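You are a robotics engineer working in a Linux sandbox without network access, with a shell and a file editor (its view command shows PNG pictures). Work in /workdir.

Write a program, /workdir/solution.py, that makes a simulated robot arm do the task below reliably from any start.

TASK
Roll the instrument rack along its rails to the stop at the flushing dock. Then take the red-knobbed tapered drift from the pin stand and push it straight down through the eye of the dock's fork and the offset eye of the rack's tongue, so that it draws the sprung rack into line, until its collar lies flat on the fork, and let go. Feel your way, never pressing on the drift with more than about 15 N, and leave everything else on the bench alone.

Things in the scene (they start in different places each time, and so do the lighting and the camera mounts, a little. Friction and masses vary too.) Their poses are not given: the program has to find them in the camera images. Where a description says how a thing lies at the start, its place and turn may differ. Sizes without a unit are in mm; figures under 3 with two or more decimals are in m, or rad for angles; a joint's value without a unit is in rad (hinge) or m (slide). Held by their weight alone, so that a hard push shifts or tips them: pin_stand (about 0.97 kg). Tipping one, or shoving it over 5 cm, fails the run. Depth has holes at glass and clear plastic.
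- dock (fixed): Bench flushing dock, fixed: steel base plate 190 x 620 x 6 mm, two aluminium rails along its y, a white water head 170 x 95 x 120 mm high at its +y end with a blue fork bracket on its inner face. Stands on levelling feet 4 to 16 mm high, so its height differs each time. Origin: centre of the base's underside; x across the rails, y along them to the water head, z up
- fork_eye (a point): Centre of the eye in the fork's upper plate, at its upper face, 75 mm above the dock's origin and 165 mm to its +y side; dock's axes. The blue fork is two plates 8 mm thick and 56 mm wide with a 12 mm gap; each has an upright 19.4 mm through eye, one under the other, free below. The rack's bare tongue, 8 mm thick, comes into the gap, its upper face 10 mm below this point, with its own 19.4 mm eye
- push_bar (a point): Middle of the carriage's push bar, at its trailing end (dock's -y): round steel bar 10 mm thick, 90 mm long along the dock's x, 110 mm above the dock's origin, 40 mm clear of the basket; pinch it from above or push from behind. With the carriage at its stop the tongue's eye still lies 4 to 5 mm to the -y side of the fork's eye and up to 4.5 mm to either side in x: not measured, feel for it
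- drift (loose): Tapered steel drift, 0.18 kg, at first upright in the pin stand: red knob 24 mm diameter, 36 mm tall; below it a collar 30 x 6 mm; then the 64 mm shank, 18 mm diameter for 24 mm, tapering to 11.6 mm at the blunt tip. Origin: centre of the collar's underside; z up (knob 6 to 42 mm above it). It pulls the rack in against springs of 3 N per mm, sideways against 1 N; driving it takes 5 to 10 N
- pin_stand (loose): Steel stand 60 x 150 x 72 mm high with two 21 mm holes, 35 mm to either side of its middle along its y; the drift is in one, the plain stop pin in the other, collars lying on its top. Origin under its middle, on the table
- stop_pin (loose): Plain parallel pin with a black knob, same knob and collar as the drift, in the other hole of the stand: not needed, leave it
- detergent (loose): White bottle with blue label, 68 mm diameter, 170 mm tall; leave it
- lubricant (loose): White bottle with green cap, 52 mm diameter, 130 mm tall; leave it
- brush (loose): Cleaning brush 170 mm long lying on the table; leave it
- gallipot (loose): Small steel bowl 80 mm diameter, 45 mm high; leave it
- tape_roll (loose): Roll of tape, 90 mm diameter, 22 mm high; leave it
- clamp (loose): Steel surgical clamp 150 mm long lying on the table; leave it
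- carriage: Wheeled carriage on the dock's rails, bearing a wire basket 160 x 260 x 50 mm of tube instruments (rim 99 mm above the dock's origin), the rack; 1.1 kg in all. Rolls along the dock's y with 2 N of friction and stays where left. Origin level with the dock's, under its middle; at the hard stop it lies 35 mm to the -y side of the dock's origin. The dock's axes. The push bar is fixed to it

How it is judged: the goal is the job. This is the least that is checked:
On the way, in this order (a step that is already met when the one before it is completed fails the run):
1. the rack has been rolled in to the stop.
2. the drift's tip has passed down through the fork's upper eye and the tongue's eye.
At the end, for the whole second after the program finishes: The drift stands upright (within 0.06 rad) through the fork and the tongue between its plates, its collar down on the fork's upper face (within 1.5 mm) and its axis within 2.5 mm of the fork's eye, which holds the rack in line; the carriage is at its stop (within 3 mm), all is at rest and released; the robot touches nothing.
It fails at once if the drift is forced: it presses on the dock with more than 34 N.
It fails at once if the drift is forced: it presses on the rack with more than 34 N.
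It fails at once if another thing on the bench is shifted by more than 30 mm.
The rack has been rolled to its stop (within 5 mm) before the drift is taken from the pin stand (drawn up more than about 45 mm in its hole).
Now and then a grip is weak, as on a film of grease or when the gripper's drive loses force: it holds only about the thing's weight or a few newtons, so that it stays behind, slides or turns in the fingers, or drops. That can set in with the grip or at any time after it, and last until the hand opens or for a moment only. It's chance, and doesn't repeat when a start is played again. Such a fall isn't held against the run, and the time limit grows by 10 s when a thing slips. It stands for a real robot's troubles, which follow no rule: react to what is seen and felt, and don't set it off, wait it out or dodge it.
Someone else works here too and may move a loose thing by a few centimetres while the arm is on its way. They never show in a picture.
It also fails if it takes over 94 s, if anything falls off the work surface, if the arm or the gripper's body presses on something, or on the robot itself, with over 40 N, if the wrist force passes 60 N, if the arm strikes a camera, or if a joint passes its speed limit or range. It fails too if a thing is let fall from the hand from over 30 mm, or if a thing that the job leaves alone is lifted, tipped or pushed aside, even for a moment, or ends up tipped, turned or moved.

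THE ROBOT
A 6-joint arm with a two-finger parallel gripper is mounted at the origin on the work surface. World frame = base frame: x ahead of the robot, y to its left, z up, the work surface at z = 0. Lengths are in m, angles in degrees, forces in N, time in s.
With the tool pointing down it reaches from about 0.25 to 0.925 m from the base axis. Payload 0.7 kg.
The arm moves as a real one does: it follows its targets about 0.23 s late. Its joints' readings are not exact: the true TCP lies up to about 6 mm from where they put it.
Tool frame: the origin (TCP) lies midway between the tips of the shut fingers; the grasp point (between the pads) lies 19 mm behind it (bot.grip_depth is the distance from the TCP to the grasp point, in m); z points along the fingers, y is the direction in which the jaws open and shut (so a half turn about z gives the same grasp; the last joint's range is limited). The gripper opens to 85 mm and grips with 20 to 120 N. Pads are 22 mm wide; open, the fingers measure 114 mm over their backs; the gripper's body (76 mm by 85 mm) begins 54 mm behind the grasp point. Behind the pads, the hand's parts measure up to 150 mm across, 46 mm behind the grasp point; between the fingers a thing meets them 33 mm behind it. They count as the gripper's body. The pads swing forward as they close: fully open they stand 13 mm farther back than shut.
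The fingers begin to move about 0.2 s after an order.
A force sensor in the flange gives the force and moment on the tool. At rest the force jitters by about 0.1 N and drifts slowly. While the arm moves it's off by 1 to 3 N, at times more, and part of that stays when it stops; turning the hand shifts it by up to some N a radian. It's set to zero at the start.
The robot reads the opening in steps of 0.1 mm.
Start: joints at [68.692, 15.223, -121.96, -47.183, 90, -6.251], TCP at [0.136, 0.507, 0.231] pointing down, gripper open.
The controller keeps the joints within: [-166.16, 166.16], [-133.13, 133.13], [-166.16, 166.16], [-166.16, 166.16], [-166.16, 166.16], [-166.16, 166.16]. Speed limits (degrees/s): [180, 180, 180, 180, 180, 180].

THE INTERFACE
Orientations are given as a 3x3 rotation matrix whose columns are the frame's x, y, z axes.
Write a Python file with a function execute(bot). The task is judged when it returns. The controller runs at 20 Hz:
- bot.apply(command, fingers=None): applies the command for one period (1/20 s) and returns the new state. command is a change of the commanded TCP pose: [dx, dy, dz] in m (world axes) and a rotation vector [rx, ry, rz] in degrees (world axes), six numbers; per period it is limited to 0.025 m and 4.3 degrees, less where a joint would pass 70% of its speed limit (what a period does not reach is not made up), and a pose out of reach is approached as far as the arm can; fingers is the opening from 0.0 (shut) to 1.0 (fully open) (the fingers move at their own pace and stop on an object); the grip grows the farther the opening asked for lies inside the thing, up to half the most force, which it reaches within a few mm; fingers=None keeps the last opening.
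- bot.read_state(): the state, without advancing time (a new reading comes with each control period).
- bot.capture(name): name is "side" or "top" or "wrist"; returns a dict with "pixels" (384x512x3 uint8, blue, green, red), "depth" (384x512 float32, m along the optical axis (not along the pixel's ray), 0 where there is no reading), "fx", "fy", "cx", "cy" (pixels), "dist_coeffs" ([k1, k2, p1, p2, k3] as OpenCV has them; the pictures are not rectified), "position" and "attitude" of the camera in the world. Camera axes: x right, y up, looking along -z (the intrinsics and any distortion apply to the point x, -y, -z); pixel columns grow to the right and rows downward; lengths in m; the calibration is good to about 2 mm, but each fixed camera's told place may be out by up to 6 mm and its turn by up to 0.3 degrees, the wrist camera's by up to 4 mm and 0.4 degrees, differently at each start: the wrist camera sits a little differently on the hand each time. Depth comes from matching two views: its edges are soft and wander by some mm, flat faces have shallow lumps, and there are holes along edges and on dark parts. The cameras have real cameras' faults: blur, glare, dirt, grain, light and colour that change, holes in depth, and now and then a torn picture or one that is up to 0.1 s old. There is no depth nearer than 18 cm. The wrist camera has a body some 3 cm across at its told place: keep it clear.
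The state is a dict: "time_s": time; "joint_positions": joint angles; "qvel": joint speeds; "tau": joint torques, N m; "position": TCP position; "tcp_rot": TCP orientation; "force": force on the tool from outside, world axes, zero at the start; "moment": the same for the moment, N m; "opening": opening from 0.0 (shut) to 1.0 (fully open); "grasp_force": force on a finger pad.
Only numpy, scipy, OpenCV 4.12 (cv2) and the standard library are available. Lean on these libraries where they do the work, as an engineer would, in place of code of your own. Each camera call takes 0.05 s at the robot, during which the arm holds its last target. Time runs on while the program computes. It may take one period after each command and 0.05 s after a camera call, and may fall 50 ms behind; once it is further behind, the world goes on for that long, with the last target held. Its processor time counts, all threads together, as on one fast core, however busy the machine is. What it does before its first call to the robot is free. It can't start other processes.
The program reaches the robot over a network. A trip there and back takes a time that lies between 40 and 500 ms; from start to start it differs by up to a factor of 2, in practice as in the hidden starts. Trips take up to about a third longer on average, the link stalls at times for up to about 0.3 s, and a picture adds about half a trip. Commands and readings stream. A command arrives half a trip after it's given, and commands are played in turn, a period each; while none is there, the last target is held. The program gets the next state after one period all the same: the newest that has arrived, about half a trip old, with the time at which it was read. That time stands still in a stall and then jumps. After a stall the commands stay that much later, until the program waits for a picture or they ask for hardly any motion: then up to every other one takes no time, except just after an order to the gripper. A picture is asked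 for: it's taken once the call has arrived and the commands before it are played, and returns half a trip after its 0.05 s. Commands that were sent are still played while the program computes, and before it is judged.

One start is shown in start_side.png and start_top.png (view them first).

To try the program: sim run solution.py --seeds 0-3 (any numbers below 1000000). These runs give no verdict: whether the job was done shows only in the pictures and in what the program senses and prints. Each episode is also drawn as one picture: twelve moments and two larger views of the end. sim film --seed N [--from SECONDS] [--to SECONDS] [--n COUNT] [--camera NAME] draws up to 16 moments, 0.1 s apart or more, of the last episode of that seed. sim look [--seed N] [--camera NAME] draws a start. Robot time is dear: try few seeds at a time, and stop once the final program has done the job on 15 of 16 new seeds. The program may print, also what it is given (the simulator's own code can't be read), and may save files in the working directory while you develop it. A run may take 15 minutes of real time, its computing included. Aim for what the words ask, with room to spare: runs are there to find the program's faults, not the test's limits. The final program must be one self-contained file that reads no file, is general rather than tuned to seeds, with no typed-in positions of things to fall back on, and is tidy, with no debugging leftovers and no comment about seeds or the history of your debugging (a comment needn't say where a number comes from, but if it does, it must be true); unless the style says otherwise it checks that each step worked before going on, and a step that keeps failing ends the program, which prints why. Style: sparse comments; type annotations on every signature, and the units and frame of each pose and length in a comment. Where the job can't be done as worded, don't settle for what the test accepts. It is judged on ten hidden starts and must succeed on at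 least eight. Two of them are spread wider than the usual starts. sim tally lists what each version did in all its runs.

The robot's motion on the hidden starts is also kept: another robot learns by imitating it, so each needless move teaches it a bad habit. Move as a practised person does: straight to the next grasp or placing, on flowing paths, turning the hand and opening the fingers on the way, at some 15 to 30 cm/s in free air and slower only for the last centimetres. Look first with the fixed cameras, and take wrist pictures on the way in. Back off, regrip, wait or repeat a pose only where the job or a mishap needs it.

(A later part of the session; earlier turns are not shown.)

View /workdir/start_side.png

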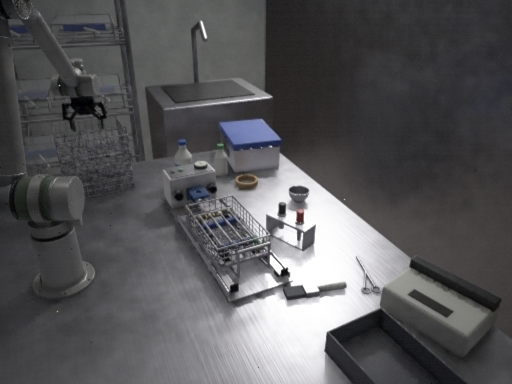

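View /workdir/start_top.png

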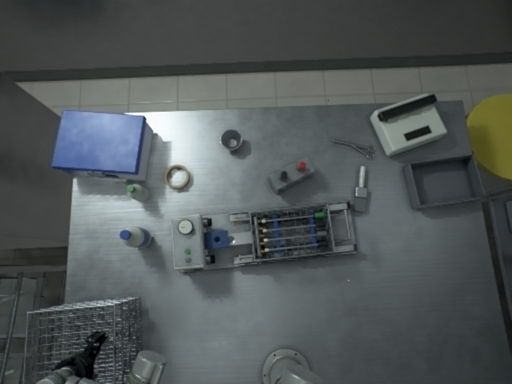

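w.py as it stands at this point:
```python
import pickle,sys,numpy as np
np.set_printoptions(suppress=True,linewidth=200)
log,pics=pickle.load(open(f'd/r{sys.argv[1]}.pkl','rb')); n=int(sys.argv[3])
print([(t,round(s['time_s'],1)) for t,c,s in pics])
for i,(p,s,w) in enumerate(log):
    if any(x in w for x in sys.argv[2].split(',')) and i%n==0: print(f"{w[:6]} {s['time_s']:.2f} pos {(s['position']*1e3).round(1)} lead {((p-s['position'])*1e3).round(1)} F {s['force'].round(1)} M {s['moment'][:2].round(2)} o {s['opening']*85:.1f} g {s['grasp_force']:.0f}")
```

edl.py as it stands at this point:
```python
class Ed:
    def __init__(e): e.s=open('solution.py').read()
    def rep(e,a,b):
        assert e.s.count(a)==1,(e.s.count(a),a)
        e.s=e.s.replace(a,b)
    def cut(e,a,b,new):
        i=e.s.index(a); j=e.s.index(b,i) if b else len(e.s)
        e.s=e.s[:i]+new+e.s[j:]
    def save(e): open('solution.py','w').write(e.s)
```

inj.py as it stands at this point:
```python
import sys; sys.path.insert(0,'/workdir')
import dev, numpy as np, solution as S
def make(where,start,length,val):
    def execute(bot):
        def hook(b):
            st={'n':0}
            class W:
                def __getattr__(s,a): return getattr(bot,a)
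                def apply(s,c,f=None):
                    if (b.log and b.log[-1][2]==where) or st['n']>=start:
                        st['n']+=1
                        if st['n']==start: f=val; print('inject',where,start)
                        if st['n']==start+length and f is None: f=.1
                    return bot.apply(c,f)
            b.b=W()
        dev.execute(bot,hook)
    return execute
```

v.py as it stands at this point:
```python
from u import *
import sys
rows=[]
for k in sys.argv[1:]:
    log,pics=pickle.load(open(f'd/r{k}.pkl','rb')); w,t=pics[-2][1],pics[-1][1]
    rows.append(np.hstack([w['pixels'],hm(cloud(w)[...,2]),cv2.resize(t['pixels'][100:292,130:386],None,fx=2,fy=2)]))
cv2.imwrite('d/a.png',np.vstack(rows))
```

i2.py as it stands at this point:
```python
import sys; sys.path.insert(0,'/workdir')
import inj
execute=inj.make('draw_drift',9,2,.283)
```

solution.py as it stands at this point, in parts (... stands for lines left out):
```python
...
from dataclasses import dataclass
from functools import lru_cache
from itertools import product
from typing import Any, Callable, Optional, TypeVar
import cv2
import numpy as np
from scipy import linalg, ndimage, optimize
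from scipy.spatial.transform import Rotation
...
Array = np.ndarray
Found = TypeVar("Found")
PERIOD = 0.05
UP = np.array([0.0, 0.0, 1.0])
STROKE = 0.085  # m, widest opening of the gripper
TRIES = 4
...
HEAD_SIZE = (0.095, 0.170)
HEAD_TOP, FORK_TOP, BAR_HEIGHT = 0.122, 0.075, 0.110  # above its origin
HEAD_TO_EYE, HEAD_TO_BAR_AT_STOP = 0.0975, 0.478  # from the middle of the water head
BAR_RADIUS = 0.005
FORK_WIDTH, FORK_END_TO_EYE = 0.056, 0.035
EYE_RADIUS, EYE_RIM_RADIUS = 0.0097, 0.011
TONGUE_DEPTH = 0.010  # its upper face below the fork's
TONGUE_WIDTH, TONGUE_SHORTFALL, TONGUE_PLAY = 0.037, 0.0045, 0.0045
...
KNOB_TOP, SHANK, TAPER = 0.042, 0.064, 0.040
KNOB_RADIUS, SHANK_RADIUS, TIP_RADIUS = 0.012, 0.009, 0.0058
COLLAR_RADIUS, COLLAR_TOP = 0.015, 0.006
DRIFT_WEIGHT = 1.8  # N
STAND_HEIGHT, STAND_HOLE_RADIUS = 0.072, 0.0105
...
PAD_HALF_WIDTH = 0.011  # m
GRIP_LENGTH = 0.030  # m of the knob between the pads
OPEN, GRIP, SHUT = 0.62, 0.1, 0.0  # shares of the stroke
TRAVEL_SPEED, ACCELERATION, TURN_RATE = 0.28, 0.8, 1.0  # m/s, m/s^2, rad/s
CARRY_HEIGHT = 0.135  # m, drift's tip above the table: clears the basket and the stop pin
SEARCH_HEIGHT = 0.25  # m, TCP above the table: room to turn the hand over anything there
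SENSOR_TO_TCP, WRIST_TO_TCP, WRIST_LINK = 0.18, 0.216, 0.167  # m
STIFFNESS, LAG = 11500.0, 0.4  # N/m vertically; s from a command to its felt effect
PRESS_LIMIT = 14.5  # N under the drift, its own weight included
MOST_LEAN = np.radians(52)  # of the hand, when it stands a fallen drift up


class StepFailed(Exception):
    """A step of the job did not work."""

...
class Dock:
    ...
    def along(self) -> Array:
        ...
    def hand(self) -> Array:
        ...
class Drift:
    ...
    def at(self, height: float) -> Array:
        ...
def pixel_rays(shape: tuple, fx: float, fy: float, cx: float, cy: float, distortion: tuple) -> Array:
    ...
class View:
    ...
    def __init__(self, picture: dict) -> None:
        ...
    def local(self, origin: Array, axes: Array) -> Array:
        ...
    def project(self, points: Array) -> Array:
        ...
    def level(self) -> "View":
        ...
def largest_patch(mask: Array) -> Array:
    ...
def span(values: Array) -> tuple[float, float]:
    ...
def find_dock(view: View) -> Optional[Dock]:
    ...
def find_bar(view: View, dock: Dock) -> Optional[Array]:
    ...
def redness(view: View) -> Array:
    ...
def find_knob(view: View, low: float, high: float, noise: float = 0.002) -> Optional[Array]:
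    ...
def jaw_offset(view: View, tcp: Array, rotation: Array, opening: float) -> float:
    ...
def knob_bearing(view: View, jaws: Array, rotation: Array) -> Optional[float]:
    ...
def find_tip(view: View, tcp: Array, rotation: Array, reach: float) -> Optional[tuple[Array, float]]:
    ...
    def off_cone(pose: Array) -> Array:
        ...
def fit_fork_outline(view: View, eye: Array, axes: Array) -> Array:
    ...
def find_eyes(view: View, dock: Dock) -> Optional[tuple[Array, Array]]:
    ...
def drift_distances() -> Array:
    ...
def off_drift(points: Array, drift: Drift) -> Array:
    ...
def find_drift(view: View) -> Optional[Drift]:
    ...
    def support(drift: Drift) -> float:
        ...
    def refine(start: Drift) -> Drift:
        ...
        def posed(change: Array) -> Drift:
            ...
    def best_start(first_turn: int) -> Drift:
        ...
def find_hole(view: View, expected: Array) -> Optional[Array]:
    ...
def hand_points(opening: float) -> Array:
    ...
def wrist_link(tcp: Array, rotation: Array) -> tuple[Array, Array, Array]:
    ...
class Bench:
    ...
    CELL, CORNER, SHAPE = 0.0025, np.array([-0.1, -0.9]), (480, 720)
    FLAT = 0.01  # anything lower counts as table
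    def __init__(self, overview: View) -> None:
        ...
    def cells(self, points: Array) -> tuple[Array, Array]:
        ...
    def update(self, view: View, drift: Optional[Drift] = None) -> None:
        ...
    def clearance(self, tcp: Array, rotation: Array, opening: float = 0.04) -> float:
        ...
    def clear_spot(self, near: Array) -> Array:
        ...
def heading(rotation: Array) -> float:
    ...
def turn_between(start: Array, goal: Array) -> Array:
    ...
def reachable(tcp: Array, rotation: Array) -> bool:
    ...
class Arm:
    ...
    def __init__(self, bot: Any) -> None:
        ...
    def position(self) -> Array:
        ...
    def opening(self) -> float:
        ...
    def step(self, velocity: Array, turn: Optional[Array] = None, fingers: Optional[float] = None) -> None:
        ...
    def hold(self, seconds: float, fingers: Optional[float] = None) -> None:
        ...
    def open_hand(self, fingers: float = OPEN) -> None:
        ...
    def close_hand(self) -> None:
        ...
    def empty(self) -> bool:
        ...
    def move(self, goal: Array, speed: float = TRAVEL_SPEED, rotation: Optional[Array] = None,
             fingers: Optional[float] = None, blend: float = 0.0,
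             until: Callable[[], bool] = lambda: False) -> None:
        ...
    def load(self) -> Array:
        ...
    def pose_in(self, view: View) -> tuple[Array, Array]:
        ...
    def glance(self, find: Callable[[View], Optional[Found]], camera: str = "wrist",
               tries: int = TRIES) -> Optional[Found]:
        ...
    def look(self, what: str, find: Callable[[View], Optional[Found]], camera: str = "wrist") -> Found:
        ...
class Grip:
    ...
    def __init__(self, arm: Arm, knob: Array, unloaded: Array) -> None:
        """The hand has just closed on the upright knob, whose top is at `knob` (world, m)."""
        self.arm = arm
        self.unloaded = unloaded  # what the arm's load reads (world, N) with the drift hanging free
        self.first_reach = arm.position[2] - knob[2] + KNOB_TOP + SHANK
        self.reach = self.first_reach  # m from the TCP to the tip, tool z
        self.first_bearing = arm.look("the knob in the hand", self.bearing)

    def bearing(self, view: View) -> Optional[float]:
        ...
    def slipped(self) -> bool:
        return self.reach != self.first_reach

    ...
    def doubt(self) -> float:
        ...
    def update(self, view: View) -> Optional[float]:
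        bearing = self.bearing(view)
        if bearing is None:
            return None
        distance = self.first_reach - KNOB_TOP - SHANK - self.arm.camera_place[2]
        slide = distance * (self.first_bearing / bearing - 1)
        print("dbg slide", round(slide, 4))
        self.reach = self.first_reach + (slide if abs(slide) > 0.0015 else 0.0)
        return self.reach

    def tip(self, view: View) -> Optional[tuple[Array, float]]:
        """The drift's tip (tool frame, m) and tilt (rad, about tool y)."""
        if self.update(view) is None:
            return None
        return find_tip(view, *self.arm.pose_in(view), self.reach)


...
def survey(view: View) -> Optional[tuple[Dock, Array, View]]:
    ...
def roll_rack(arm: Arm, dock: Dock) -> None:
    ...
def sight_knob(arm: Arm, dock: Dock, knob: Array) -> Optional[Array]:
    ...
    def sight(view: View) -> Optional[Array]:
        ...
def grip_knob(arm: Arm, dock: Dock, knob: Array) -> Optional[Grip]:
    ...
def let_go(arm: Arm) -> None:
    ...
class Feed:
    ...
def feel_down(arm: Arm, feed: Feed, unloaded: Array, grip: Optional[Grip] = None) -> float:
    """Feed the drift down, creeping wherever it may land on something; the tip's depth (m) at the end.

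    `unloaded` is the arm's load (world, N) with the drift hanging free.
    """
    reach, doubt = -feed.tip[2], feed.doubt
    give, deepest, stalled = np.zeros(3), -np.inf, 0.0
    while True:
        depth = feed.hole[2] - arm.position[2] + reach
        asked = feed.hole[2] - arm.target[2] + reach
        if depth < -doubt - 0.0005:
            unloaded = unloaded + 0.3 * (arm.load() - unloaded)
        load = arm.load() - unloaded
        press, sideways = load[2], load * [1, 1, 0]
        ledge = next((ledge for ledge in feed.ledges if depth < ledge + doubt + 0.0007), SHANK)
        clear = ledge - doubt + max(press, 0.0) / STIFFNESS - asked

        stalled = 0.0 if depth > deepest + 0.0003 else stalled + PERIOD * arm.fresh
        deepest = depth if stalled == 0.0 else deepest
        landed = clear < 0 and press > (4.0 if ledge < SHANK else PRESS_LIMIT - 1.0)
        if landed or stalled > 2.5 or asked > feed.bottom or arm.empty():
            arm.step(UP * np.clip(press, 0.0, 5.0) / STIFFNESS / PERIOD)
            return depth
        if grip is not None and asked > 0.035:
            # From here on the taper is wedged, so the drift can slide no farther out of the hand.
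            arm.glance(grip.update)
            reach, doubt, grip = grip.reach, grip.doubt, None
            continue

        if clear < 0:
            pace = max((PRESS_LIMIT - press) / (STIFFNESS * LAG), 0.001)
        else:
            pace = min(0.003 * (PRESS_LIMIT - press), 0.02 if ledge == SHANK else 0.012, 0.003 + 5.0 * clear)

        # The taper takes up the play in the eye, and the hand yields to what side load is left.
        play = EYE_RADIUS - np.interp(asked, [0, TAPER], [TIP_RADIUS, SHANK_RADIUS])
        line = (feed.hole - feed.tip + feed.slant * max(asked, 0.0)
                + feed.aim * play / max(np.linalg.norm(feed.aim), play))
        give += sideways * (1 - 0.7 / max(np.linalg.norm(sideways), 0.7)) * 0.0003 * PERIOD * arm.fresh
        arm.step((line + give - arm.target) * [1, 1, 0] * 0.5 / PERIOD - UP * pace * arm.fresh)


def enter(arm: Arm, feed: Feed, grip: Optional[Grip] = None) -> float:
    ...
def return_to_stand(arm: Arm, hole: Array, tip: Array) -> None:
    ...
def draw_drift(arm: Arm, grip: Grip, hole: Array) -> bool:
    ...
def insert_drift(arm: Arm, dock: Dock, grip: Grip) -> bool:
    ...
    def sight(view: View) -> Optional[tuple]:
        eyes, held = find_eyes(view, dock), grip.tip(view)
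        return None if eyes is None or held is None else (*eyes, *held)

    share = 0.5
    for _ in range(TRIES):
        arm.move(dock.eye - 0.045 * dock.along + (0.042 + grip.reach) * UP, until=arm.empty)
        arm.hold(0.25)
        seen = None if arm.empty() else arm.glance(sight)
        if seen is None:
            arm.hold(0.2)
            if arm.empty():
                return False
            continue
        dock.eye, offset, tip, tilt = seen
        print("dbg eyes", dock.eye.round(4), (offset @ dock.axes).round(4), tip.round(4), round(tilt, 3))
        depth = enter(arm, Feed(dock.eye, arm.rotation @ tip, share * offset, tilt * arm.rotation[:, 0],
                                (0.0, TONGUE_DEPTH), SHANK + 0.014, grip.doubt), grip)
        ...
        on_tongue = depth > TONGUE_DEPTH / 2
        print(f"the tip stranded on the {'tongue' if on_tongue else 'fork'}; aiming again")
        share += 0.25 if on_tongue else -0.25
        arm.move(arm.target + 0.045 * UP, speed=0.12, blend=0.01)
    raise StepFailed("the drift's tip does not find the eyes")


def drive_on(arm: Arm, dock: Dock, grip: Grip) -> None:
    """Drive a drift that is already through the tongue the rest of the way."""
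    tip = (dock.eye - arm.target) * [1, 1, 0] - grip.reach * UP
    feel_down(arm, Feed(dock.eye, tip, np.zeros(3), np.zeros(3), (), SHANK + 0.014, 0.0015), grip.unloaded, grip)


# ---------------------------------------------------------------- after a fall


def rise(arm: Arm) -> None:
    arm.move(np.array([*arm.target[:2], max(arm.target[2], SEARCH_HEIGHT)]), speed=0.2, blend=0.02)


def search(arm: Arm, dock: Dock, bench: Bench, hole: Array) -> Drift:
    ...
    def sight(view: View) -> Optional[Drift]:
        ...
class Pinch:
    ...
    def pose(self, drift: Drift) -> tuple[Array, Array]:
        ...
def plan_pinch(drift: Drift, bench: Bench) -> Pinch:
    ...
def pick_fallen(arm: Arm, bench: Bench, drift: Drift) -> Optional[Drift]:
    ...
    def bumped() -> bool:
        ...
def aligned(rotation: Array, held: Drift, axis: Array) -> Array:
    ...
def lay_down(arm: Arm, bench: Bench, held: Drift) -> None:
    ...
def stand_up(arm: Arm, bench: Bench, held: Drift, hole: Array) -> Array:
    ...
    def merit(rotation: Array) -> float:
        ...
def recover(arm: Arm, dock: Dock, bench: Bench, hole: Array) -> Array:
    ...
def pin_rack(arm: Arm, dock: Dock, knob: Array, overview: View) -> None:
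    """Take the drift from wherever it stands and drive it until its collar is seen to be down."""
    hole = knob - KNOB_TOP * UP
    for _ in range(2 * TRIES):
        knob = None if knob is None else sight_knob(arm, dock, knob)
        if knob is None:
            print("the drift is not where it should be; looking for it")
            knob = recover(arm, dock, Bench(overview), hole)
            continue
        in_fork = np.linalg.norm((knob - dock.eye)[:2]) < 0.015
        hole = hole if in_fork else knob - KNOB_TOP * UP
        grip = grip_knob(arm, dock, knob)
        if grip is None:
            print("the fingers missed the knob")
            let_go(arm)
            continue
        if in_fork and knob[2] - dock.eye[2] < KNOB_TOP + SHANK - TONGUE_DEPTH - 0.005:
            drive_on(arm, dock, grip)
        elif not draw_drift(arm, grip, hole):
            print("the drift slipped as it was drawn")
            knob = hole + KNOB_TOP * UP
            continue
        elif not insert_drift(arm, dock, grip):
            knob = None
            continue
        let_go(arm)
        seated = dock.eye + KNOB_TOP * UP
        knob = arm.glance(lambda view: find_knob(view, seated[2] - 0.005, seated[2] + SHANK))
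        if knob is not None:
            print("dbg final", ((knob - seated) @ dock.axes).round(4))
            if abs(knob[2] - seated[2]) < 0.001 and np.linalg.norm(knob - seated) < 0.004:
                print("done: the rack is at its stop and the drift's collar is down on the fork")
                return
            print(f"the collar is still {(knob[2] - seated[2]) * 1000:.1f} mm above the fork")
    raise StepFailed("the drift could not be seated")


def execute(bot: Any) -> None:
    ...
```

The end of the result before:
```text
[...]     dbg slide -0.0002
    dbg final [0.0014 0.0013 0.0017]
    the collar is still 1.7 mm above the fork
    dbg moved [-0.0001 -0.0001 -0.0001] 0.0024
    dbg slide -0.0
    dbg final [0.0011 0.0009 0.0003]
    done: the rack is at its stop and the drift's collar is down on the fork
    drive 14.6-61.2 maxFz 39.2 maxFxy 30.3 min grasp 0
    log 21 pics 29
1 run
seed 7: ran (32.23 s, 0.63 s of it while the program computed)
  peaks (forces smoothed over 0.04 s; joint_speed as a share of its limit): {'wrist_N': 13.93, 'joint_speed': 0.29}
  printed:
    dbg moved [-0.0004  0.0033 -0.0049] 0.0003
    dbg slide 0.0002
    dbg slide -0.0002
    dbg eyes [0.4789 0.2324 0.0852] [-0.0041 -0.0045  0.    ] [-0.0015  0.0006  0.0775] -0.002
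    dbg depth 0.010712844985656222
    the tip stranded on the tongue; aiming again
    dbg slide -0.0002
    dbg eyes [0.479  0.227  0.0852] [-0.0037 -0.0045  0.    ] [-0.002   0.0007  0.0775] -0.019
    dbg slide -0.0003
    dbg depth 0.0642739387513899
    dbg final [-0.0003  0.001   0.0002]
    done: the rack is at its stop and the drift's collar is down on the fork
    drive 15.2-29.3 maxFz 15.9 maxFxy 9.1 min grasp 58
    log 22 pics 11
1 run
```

```bash
cd /workdir; python3 w.py 21 feel,drive 3 | awk 'NR>26' | cut -c8- | head -120; python3 - <<'E'
import pickle,numpy as np,cv2
log,pics=pickle.load(open('d/r21.pkl','rb'))
ims=[c['pixels'][120:,176:336] for t,c,s in pics[6:16]]
cv2.imwrite('d/b.png',np.hstack(ims))
E
```

View /workdir/d/b.png

```text
18.67 pos [442.7 195.3 145.7] lead [-0.2 -0.4 -7.5] F [-1.2  0.3 -1. ] M [0.   0.02] o 22.0 g 59
18.82 pos [442.6 195.3 143. ] lead [-0.2 -0.2 -7.8] F [-1.   0.2 -0.8] M [-0.01  0.03] o 22.0 g 59
18.95 pos [442.5 195.3 140.3] lead [-0.3 -0.  -8.2] F [-1.3  0.6 -0.8] M [0.01 0.02] o 22.0 g 59
19.11 pos [442.6 195.3 137.3] lead [-0.4  0.2 -8.1] F [-0.8 -0.3 -0.4] M [-0.1  -0.04] o 22.0 g 59
19.27 pos [442.7 195.3 134.2] lead [-0.6  0.3 -8.1] F [-1.1  0.4  0.3] M [0.   0.01] o 27.2 g 0
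19.42 pos [442.7 195.3 131.3] lead [-0.7  0.5 -8.1] F [-0.6  0.2  1. ] M [0.   0.01] o 28.0 g 0
19.80 pos [443.1 196.2 125.2] lead [-1.4 -0.2 -5.1] F [-0.1 -0.2  5.8] M [-0.1 -0.2] o 21.6 g 59
19.94 pos [443.2 196.4 124. ] lead [-1.4 -0.5 -6.8] F [-0.7 -0.1  6.9] M [-0.06 -0.15] o 21.6 g 60
20.09 pos [443.2 196.6 121.7] lead [-1.5 -0.7 -6.6] F [-0.5  0.1  7.2] M [-0.05 -0.14] o 21.6 g 63
20.15 pos [443.3 196.6 120.7] lead [-1.5 -0.7 -6.5] F [-0.3  0.5  7.9] M [-0.06 -0.14] o 21.6 g 65
20.38 pos [443.3 196.6 117.4] lead [-1.5 -0.7 -3.4] F [-0.9 -0.4  8.8] M [-0.11 -0.04] o 21.6 g 67
20.55 pos [443.4 196.6 116.7] lead [-1.6 -0.7 -2.8] F [-1.5 -0.7  9.7] M [-0.14  0.04] o 21.6 g 67
20.69 pos [443.4 196.6 116.3] lead [-1.6 -0.8 -2.6] F [-1.5 -0.8 10.2] M [-0.13  0.08] o 21.6 g 67
20.84 pos [443.4 196.6 115.9] lead [-1.6 -0.8 -2.4] F [-1.4 -0.8 10.2] M [-0.13  0.06] o 21.6 g 67
21.00 pos [443.4 196.7 115.7] lead [-1.6 -0.8 -2.4] F [-1.9 -0.8 10.4] M [-0.16  0.09] o 21.6 g 67
21.15 pos [443.4 196.7 115.6] lead [-1.7 -0.8 -2.4] F [-1.5 -0.9 10.1] M [-0.15  0.08] o 21.6 g 67
21.30 pos [443.4 196.7 115.5] lead [-1.7 -0.8 -2.4] F [-1.9 -0.8 11.1] M [-0.16  0.19] o 21.6 g 67
21.44 pos [443.4 196.7 115.3] lead [-1.7 -0.8 -2.4] F [-1.7 -1.  11.1] M [-0.16  0.18] o 21.6 g 67
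21.59 pos [443.4 196.7 115.2] lead [-1.7 -0.8 -2.4] F [-2.  -0.8 11.2] M [-0.17  0.17] o 21.6 g 67
21.75 pos [443.4 196.7 115. ] lead [-1.7 -0.8 -2.4] F [-1.7 -1.1 11.2] M [-0.18  0.13] o 21.6 g 67
21.88 pos [443.5 196.7 114.9] lead [-1.7 -0.8 -2.5] F [-1.9 -1.  11.6] M [-0.17  0.21] o 21.6 g 67
22.04 pos [443.5 196.7 114.8] lead [-1.7 -0.9 -2.5] F [-2.1 -0.8 11.5] M [-0.16  0.22] o 21.6 g 68
22.20 pos [443.5 196.7 114.6] lead [-1.7 -0.9 -2.5] F [-2.1 -0.6 11.9] M [-0.18  0.23] o 21.6 g 67
22.35 pos [443.4 196.7 114.5] lead [-1.7 -0.9 -2.5] F [-1.8 -0.8 11.3] M [-0.19  0.12] o 21.6 g 67
22.50 pos [443.5 196.7 114.4] lead [-1.8 -0.9 -2.5] F [-2.  -0.9 11. ] M [-0.17  0.15] o 21.6 g 68
22.64 pos [443.5 196.7 114.3] lead [-1.8 -0.9 -2.5] F [-2.4 -0.8 11.7] M [-0.17  0.25] o 21.6 g 68
22.79 pos [443.4 196.7 114.1] lead [-1.8 -0.9 -2.5] F [-2.3 -0.6 11.6] M [-0.16  0.21] o 21.6 g 68
22.95 pos [443.4 196.6 114. ] lead [-1.8 -0.9 -2.6] F [-1.9 -0.7 11.3] M [-0.17  0.13] o 21.6 g 68
23.10 pos [443.5 196.7 113.9] lead [-1.8 -1.  -2.1] F [-2.1 -0.8 12.1] M [-0.17  0.22] o 21.6 g 68
26.78 pos [443.2 201.4 111. ] lead [-0.6 -0.5 -3.3] F [0.6 0.5 5. ] M [-0.02 -0.44] o 22.0 g 59
26.94 pos [443.2 201.4 111. ] lead [-0.6 -0.5 -6.3] F [0.8 0.4 4.9] M [-0.02 -0.44] o 22.0 g 59
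27.07 pos [443.2 201.4 109.8] lead [-0.5 -0.5 -7.8] F [-1.  -0.7  9.1] M [-0.19 -0.05] o 22.0 g 59
27.23 pos [443.3 201.4 107.1] lead [-0.6 -0.6 -6.2] F [-1.6 -1.2 11.1] M [-0.31  0.13] o 22.0 g 59
27.38 pos [443.4 201.5 105. ] lead [-0.7 -0.6 -4.5] F [-2.3 -1.4 12.3] M [-0.32  0.23] o 22.0 g 60
27.54 pos [443.4 201.5 103.8] lead [-0.7 -0.6 -3.4] F [-2.3 -1.1 12.5] M [-0.33  0.29] o 22.0 g 60
27.68 pos [443.4 201.5 103.3] lead [-0.8 -0.7 -2.8] F [-2.3 -1.4 12.9] M [-0.33  0.32] o 22.0 g 60
27.83 pos [443.4 201.5 103.2] lead [-0.8 -0.7 -2.3] F [-2.3 -1.4 12.2] M [-0.34  0.23] o 22.0 g 60
27.99 pos [443.4 201.5 103.2] lead [-0.8 -0.8 -2.3] F [-2.2 -1.  12.3] M [-0.32  0.19] o 22.0 g 60
28.13 pos [443.4 201.5 103.2] lead [-0.9 -0.8 -2.4] F [-2.1 -1.  12.2] M [-0.33  0.19] o 22.0 g 60
28.28 pos [443.4 201.5 103.2] lead [-0.9 -0.8 -2.5] F [-2.1 -1.2 12.3] M [-0.34  0.19] o 22.0 g 60
28.44 pos [443.4 201.5 103.2] lead [-0.9 -0.9 -2.6] F [-2.  -1.  12.5] M [-0.31  0.19] o 22.0 g 60
28.58 pos [443.4 201.4 103.2] lead [-0.9 -0.9 -2.7] F [-2.  -1.2 12.3] M [-0.31  0.19] o 22.0 g 60
28.73 pos [443.4 201.5 103.2] lead [-0.9 -1.  -2.8] F [-2.  -1.3 12.1] M [-0.33  0.19] o 22.0 g 60
28.88 pos [443.3 201.4 103.2] lead [-0.9 -0.9 -3.1] F [-1.6 -1.1 11.6] M [-0.29  0.06] o 22.0 g 60
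29.04 pos [443.3 201.4 103.2] lead [-0.9 -1.  -3.6] F [-1.5 -1.1 10.8] M [-0.27  0.01] o 22.0 g 60
29.18 pos [443.3 201.4 102.9] lead [-0.9 -1.  -3.7] F [-2.2 -1.4 12.6] M [-0.26  0.21] o 22.0 g 60
29.33 pos [443.3 201.4 102.5] lead [-0.9 -1.  -3.2] F [-2.5 -1.1 13.1] M [-0.29  0.24] o 22.0 g 60
29.48 pos [443.3 201.4 102.2] lead [-0.9 -1.  -2.6] F [-2.4 -1.1 13.5] M [-0.26  0.26] o 22.0 g 60
29.64 pos [443.3 201.4 102.2] lead [-0.9 -1.1 -2.2] F [-2.2 -1.  13.3] M [-0.28  0.24] o 22.0 g 60
29.78 pos [443.3 201.4 102.2] lead [-1.  -1.1 -1.9] F [-2.1 -1.1 13.3] M [-0.27  0.24] o 22.0 g 60
29.93 pos [443.3 201.4 102.2] lead [-1.  -1.1 -1.6] F [-2.5 -1.1 13.4] M [-0.29  0.25] o 22.0 g 60
30.07 pos [443.3 201.4 102.2] lead [-1.  -1.2 -1.2] F [-2.3 -1.1 13.4] M [-0.28  0.23] o 22.0 g 60
30.24 pos [443.3 201.4 102.2] lead [-1.  -1.2 -0.9] F [-2.4 -1.  13.5] M [-0.28  0.23] o 22.0 g 60
30.38 pos [443.3 201.4 102.2] lead [-1.  -1.2 -0.4] F [-1.  -1.3 12.7] M [-0.26 -0.08] o 22.0 g 60
30.53 pos [443.1 201.3 102.1] lead [-0.9 -1.2 -0.2] F [ 0.6 -0.7 12.2] M [-0.21 -0.38] o 22.0 g 60
30.69 pos [443.  201.3 102. ] lead [-0.7 -1.2 -0.3] F [ 1.1 -0.5 11.7] M [-0.15 -0.57] o 22.0 g 60
30.84 pos [443.  201.2 101.9] lead [-0.6 -1.2 -0.7] F [ 1.7 -0.4 10.9] M [-0.15 -0.65] o 22.0 g 60
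30.98 pos [443.  201.2 101.9] lead [-0.5 -1.2 -0.9] F [ 1.7 -0.4 11. ] M [-0.16 -0.65] o 22.0 g 60
31.14 pos [443.  201.2 101.9] lead [-0.4 -1.2 -1.5] F [ 1.4 -0.5 11. ] M [-0.15 -0.65] o 22.0 g 60
31.27 pos [443.  201.2 101.9] lead [-0.3 -1.2 -2.2] F [ 1.6 -0.5 11. ] M [-0.16 -0.64] o 22.0 g 60
31.43 pos [443.  201.2 101.9] lead [-0.2 -1.2 -2.9] F [ 1.5 -0.5 11.3] M [-0.14 -0.66] o 22.0 g 60
31.58 pos [443.  201.2 101.9] lead [-0.1 -1.3 -3.7] F [ 0.2 -1.   9.4] M [-0.21 -0.37] o 22.0 g 60
31.74 pos [443.2 201.3 101.8] lead [-0.3 -1.4 -4.8] F [-2.9 -0.8 12.9] M [-0.23  0.37] o 22.0 g 60
31.89 pos [443.3 201.4 101. ] lead [-0.4 -1.5 -3.7] F [-3.4 -1.1 13.4] M [-0.25  0.43] o 22.0 g 60
32.03 pos [443.3 201.4 100.2] lead [-0.5 -1.5 -2.6] F [-3.3 -0.8 13.5] M [-0.26  0.44] o 22.0 g 60
32.18 pos [443.3 201.4 100.1] lead [-0.5 -1.5 -1.9] F [-3.4 -0.9 14.1] M [-0.27  0.43] o 22.0 g 60
32.34 pos [443.3 201.4 100.1] lead [-0.6 -1.6 -1.2] F [-3.5 -0.9 13.9] M [-0.27  0.42] o 22.0 g 60
32.49 pos [443.3 201.4 100.1] lead [-0.7 -1.6 -0.6] F [-3.3 -0.8 14.1] M [-0.26  0.47] o 22.0 g 60
32.64 pos [443.3 201.4 100.1] lead [-0.7 -1.6  0.1] F [-3.4 -1.  14. ] M [-0.27  0.44] o 22.0 g 60
32.79 pos [443.2 201.3 100. ] lead [-0.6 -1.6  0.8] F [-0.6 -0.5 13.2] M [-0.21 -0.18] o 22.0 g 60
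32.93 pos [442.9 201.2 100. ] lead [-0.4 -1.5  0.7] F [ 2.6 -0.3  8.6] M [-0.12 -0.93] o 22.0 g 59
33.09 pos [442.7 201.  100.2] lead [ 0.  -1.3 -1.9] F [ 5.3 -0.2  4.5] M [-0.03 -1.48] o 22.0 g 59
33.23 pos [442.7 201.  100.2] lead [ 0.3 -1.4 -4. ] F [ 5.1 -0.4  4.4] M [-0.01 -1.49] o 22.0 g 59
33.39 pos [442.8 201.1 100.1] lead [ 0.4 -1.4 -4.8] F [ 1.6 -0.4  6.1] M [-0.08 -0.63] o 22.0 g 59
33.53 pos [443.2 201.3  99.3] lead [ 0.1 -1.6 -4. ] F [-3.5 -0.4 14.3] M [-0.14  0.55] o 22.0 g 60
33.67 pos [443.3 201.3  98.3] lead [-0.  -1.7 -2. ] F [-4.6 -0.7 15.1] M [-0.17  0.72] o 22.0 g 60
33.84 pos [443.3 201.3  98. ] lead [-0.1 -1.7 -0.6] F [-4.1 -0.8 14.8] M [-0.21  0.61] o 22.0 g 60
33.98 pos [443.3 201.3  98. ] lead [-0.2 -1.7  0.4] F [-4.4 -0.6 14.7] M [-0.2   0.62] o 22.0 g 60
34.14 pos [443.2 201.2  98. ] lead [-0.2 -1.7  1.6] F [-2.1 -0.5 14.9] M [-0.14  0.18] o 22.0 g 60
34.28 pos [442.9 201.1  98. ] lead [ 0.1 -1.6  1.9] F [ 3.9 -0.5  7.9] M [-0.11 -1.07] o 22.0 g 59
34.43 pos [442.4 200.9  98.2] lead [ 0.7 -1.3 -0.9] F [ 8.8  0.1 -0.1] M [ 0.03 -2.18] o 22.0 g 59
34.58 pos [442.3 200.8  98.3] lead [ 1.3 -1.3 -2.2] F [10.1  0.4 -1.5] M [ 0.11 -2.45] o 22.0 g 59
34.74 pos [442.4 200.8  98.3] lead [ 1.7 -1.3 -2.8] F [ 8.3 -0.1 -2.2] M [ 0.04 -2.08] o 22.0 g 59
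34.89 pos [442.8 201.   98.1] lead [ 1.6 -1.5 -2.9] F [-0.   0.1  9.2] M [ 0.02 -0.24] o 22.0 g 60
35.04 pos [443.1 201.1  97.8] lead [ 1.4 -1.6 -2.9] F [-3.  -0.1 14.3] M [-0.01  0.42] o 22.0 g 60
35.19 pos [443.1 201.2  97.4] lead [ 1.3 -1.6 -1.5] F [-3.8 -0.2 15.9] M [-0.05  0.55] o 22.0 g 60
35.33 pos [443.2 201.2  97.2] lead [ 1.2 -1.6  0.1] F [-3.7 -0.2 15.7] M [-0.08  0.54] o 22.0 g 60
35.49 pos [443.2 201.2  97.2] lead [ 1.2 -1.7  1.5] F [-3.7 -0.1 15.8] M [-0.07  0.54] o 22.0 g 60
35.64 pos [443.  201.1  97.1] lead [ 1.2 -1.6  3. ] F [ 0.4 -0.  14.4] M [ 0.02 -0.35] o 22.0 g 60
35.78 pos [442.6 200.9  97.3] lead [ 1.8 -1.3  1.9] F [ 8.1 -0.3  2.3] M [ 0.03 -2.05] o 22.0 g 59
35.94 pos [442.3 200.7  97.6] lead [ 2.4 -1.2 -0.7] F [12.  -0.1 -5.6] M [ 0.11 -2.95] o 22.0 g 59
36.09 pos [442.3 200.7  97.6] lead [ 3.  -1.1 -1.7] F [11.2 -0.3 -5.3] M [ 0.09 -2.87] o 22.0 g 59
36.23 pos [442.5 200.8  97.5] lead [ 3.4 -1.2 -2.2] F [ 7.2 -0.4 -0.9] M [ 0.01 -1.9 ] o 22.0 g 59
36.38 pos [442.9 201.   97.3] lead [ 3.3 -1.4 -2.4] F [-0.2 -0.1 10.2] M [ 0.06 -0.25] o 22.0 g 60
36.40 pos [442.9 201.   97.2] lead [ 3.3 -1.4 -2.7] F [-0.5  0.1 10.8] M [ 0.07 -0.13] o 22.0 g 60
36.68 pos [443.2 201.1  96.7] lead [ 3.  -1.5 -1.6] F [-3.  -0.1 16. ] M [-0.01  0.42] o 22.0 g 61
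36.83 pos [443.2 201.1  96.5] lead [ 3.  -1.6  0.3] F [-3.4 -0.2 16.6] M [-0.04  0.52] o 22.0 g 61
36.98 pos [443.2 201.1  96.4] lead [ 2.9 -1.6  2.3] F [-3.4 -0.3 16.8] M [-0.04  0.52] o 22.0 g 61
37.12 pos [443.3 201.1  96.4] lead [ 2.8 -1.6  4.2] F [-4.1 -0.7 17.2] M [-0.06  0.65] o 22.0 g 61
37.29 pos [443.1 201.   96.4] lead [ 2.9 -1.5  5.7] F [ 2.3 -0.9  7.4] M [-0.03 -0.68] o 22.0 g 60
37.43 pos [442.7 200.8  96.8] lead [ 3.5 -1.3  2.6] F [ 8.8 -1.5 -5.8] M [-0.02 -2.19] o 22.0 g 59
37.58 pos [442.3 200.6  97.2] lead [ 4.3 -1.1 -0.3] F [ 13.5  -0.6 -15.8] M [ 0.12 -3.33] o 22.0 g 59
37.73 pos [442.3 200.6  97.2] lead [ 4.9 -1.1 -1.3] F [ 13.2  -0.6 -15.7] M [ 0.11 -3.25] o 22.0 g 59
37.88 pos [442.7 200.8  97. ] lead [ 5.1 -1.2 -1.8] F [ 4.5 -1.  -4.7] M [-0.02 -1.25] o 22.0 g 60
38.03 pos [443.3 201.2  96.6] lead [ 4.6 -1.6 -1.9] F [-5.7 -1.1  9.8] M [-0.19  1.09] o 22.0 g 61
38.19 pos [443.8 201.2  96.2] lead [ 4.  -1.7 -1.4] F [-10.3  -1.7  18.1] M [-0.32  2.08] o 22.0 g 62
38.34 pos [444.  201.3  96.1] lead [ 3.5 -1.8  2.4] F [-15.4  -3.9  25. ] M [-0.68  3.11] o 22.0 g 63
38.48 pos [444.  201.3  96.1] lead [ 2.9 -1.9  8.2] F [-15.7  -3.9  25.5] M [-0.69  3.17] o 22.0 g 63
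38.64 pos [443.4 201.   96.4] lead [ 2.9 -1.7 12.3] F [ 1.5 -0.5  0.4] M [ 0.05 -0.55] o 22.0 g 60
38.78 pos [442.6 200.2  98.8] lead [ 3.7 -1.   6.9] F [  6.7   3.9 -15.5] M [ 1.01 -1.79] o 21.9 g 60
38.94 pos [442.5 200.2 102.5] lead [ 4.1 -0.8  0.2] F [  5.2   3.9 -13. ] M [ 0.95 -1.46] o 21.9 g 60
39.08 pos [442.6 200.2 102.6] lead [ 4.3 -0.6 -2.9] F [  4.7   3.9 -12.1] M [ 0.95 -1.41] o 21.9 g 60
39.23 pos [443.2 200.7 102.4] lead [ 3.9 -0.9 -5.2] F [-5.8  2.8 -0.3] M [0.61 1.1 ] o 21.9 g 61
39.39 pos [444.8 201.3 101.4] lead [ 2.1 -1.5 -5.5] F [-20.   -0.6  23.2] M [-0.14  4.19] o 21.9 g 63
39.54 pos [445.1 201.5 100.4] lead [ 1.  -1.7  3.7] F [-30.5  -3.7  37.1] M [-0.72  6.3 ] o 21.9 g 65
39.69 pos [445.1 201.5  99.9] lead [-0.1 -1.8 15.3] F [-29.7  -4.2  35.5] M [-0.77  6.07] o 21.9 g 65
39.84 pos [443.1 200.6 101.4] lead [ 1.  -1.  17.3] F [  3.    1.7 -10.8] M [ 0.5  -0.93] o 21.9 g 60
39.99 pos [442.9 200.4 110.6] lead [ 1.1 -0.7  5. ] F [  1.6   4.4 -10.5] M [ 1.04 -0.47] o 21.9 g 60
40.14 pos [443.3 200.5 116.5] lead [ 0.8 -0.7 -3.9] F [-1.7  4.4 -5.9] M [0.95 0.21] o 21.9 g 60
40.28 pos [443.3 200.5 116.7] lead [ 0.8 -0.5 -7. ] F [-2.4  4.8 -5.5] M [1.   0.31] o 21.9 g 60
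```

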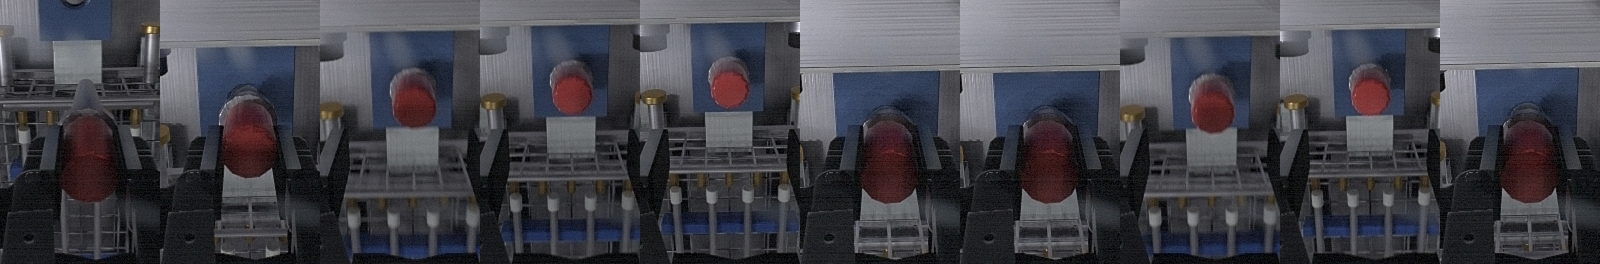

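```bash
cd /workdir; python3 - <<'E'
import pickle,numpy as np
for k in list(range(0,6))+[7,8,9,10,17,18,19,20,22]:
    log,pics=pickle.load(open(f'd/r{k}.pkl','rb')); L=[s for p,s,w in log if w in('drive','feel_down')]
    z=np.array([s['position'][2] for s in L]); i=np.flatnonzero(z>z[-1]+.06)[-1]; F=np.array([s['force'][2] for s in L]); f0=np.median(F[i-10:i])
    m=(np.arange(len(z))>i)&(z>z[-1]+.0007); print(k,round(F[m].max()-f0,1),end='; ')
from edl import Ed
e=Ed()
e.cut('    reach, doubt = -feed.tip[2]','        # The taper takes up','''    give, checked = np.zeros(3), grip is None
    while True:
        depth = feed.hole[2] - arm.position[2] - feed.tip[2]
        asked = feed.hole[2] - arm.target[2] - feed.tip[2]
        if depth < -feed.doubt - 0.0005:
            unloaded = unloaded + 0.3 * (arm.load() - unloaded)
        load = arm.load() - unloaded
        press, sideways = load[2], load * [1, 1, 0]
        ledge = next((ledge for ledge in feed.ledges if depth < ledge + feed.doubt + 0.0007), SHANK)
        clear = ledge - feed.doubt + max(press, 0.0) / STIFFNESS - asked

        limit = JAM_LOAD if clear > 0 else SEAT_LOAD if ledge == SHANK else TOUCH_LOAD
        if press > limit or asked > feed.bottom or arm.empty():
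            arm.step(UP * np.clip(press, 0.0, 5.0) / STIFFNESS / PERIOD)
            return depth
        if asked > 0.035 and not checked:
            # From here on the taper is wedged, so the drift can slide no farther out of the hand.
            checked, slide = True, grip.slide
            if arm.glance(grip.update) is None or abs(grip.slide - slide) > SLIP:
                return depth
            continue

        # Creeping, the motion still under way when the tip lands cannot add up to too much force.
        pace = (SEAT_LOAD + 1.0 - press) / (STIFFNESS * LAG)
        if clear > 0:
            pace = min(0.0025 * (JAM_LOAD - 1.0 - press), 0.02 if ledge == SHANK else 0.012, 0.003 + 5.0 * clear)
        pace = max(pace, 0.001)

''')
e.rep('PRESS_LIMIT = 14.5  # N under the drift, its own weight included','TOUCH_LOAD, SEAT_LOAD, JAM_LOAD = 4.0, 13.5, 15.5  # N under the drift, its own weight included\nSLIP = 0.0015  # m of slide in the fingers that counts as a slip')
e.rep('''        self.reach = self.first_reach  # m from the TCP to the tip, tool z
''','''        self.slide = 0.0  # m out of the fingers since
''')
e.rep('''        return self.reach != self.first_reach
''','''        return abs(self.slide) > SLIP

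    @property
    def reach(self) -> float:
        """m from the TCP to the tip, tool z."""
        return self.first_reach + self.slide * self.slipped
''')
e.cut('        slide = distance *','    def tip(self','''        self.slide = distance * (self.first_bearing / bearing - 1)
        print("dbg slide", round(self.slide, 4))
        return self.slide

''')
e.rep('''        depth = enter(arm, Feed(dock.eye, arm.rotation @ tip, share * offset, tilt * arm.rotation[:, 0],
''','''        slant = arm.rotation @ [np.sin(tilt), 0.0, np.cos(tilt)] * [1, 1, 0]
        if np.linalg.norm(slant) > 0.05:
            print("the drift has turned in the fingers; bringing it upright")
            arm.move(arm.target, rotation=Rotation.from_rotvec(np.cross(UP, slant)).as_matrix() @ arm.rotation)
            continue
        depth = enter(arm, Feed(dock.eye, arm.rotation @ tip, share * offset, slant,
''')
e.cut('def drive_on','# ---------------------------------------------------------------- after','''def drive_on(arm: Arm, dock: Dock, grip: Grip, knob: Array) -> None:
    """Straighten a drift that the tongue has tipped, its knob at `knob` (world, m), and drive it home."""
    pivot = dock.eye - TONGUE_DEPTH * UP
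    turn = Rotation.align_vectors([UP], [knob - pivot])[0].as_matrix()
    arm.move(pivot + turn @ (arm.target - pivot), speed=0.02, rotation=turn @ arm.rotation)
    arm.hold(0.2)
    tip = (dock.eye - arm.target) * [1, 1, 0] - grip.reach * UP
    feel_down(arm, Feed(dock.eye, tip, np.zeros(3), np.zeros(3), (), SHANK + 0.014, 0.0015), grip.unloaded)


''')
e.rep('drive_on(arm, dock, grip)\n','drive_on(arm, dock, grip, knob)\n')
e.rep('''        hole = hole if in_fork else knob - KNOB_TOP * UP
''','''        if in_fork:  # closing on the eye's axis, the jaws straighten the drift across the rails
            knob = knob - (knob - dock.eye) @ dock.axes[:, 0] * dock.axes[:, 0]
        else:
            hole = knob - KNOB_TOP * UP
''')
e.save()
E
python3 -c "
import numpy as np
from scipy.spatial.transform import Rotation as R
s=np.array([.1,0,0]);print(R.from_rotvec(np.cross([0,0,1],s)).apply([.1,0,-1]))"
mk(){ printf "import sys; sys.path.insert(0,'/workdir')\nimport inj\nexecute=inj.make($2)\n" > $1.py; }
mk i5 "'feel_down',105,4,.33"; mk i6 "'feel_down',20,40,.33"
for a in "i3 6" "i5 9" "i6 10"; do set -- $a; sim run $1.py --seeds $2 | grep -v "drawn, pic"; done
```

```text
0 9.8; 1 9.7; 2 8.8; 3 9.5; 4 11.7; 5 12.1; 7 9.1; 8 7.4; 9 9.8; 10 10.0; 17 12.1; 18 9.3; 19 10.1; 20 9.3; 22 11.4; [-3.33000119e-04  0.00000000e+00 -1.00498751e+00]
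seed 6: ran (37.63 s, 1.09 s of it while the program computed)
  peaks (forces smoothed over 0.04 s; joint_speed as a share of its limit): {'wrist_N': 16.12, 'joint_speed': 0.3}
  printed:
    dbg moved [ 0.0006  0.002  -0.001 ] 0.0024
    dbg slide 0.0001
    dbg slide 0.0036
    dbg eyes [0.4434 0.195  0.0818] [ 0.0028 -0.0045  0.    ] [-0.0021  0.002   0.0808] -0.009
    inject feel_down 82
    dbg depth 0.009293075548148955
    the drift is not where it should be; looking for it
    dbg found Drift(origin=array([0.44332373, 0.19920829, 0.10703944]), axis=array([-0.01134071, -0.02376568,  0.99965323])) 20.7917
    dbg moved [-0.0002  0.0022 -0.0002] 0.0024
    dbg final [ 0.0001  0.0088 -0.0003]
    the collar is still -0.3 mm above the fork
    dbg moved [ 0.0004 -0.0054  0.009 ] 0.0023
    dbg final [0.001  0.0006 0.0003]
    done: the rack is at its stop and the drift's collar is down on the fork
    drive 14.6-34.8 maxFz 15.1 maxFxy 11.1 min grasp 0
    log 23 pics 15
1 run
seed 9: ran (30.31 s, 0.41 s of it while the program computed)
  peaks (forces smoothed over 0.04 s; joint_speed as a share of its limit): {'wrist_N': 15.42, 'joint_speed': 0.29}
  printed:
    dbg moved [-0.0023 -0.0004 -0.0034] 0.0029
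    dbg slide 0.0001
    dbg slide -0.0002
    dbg eyes [0.469  0.186  0.0827] [ 0.0041 -0.0045  0.    ] [-0.0022  0.0029  0.0773] 0.003
    dbg slide -0.0002
    inject feel_down 105
    dbg depth 0.06841738352506464
    dbg final [0.0004 0.     0.0005]
    done: the rack is at its stop and the drift's collar is down on the fork
    drive 14.7-27.5 maxFz 15.3 maxFxy 6.9 min grasp 0
    log 24 pics 10
1 run
seed 10: ran (32.78 s, 1.56 s of it while the program computed)
  peaks (forces smoothed over 0.04 s; joint_speed as a share of its limit): {'wrist_N': 20.37, 'joint_speed': 0.3}
  printed:
    dbg moved [ 0.0011  0.0006 -0.0034] -0.0014
    dbg slide 0.0003
    dbg slide 0.0001
    dbg eyes [0.4601 0.1937 0.08  ] [-0.0015 -0.0045  0.    ] [-0.0029 -0.0012  0.0773] -0.011
    inject feel_down 20
    dbg depth 0.01101906360007629
    the drift is not where it should be; looking for it
    dbg found Drift(origin=array([0.4579443 , 0.19791923, 0.10096304]), axis=array([ 0.02698039, -0.01708007,  0.99949004])) 20.9167
    dbg moved [-0.0006  0.0021 -0.0002] -0.0017
    dbg final [0.0004 0.001  0.0001]
    done: the rack is at its stop and the drift's collar is down on the fork
    drive 16.4-30.0 maxFz 14.4 maxFxy 10.2 min grasp 0
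    log 25 pics 12
1 run
```

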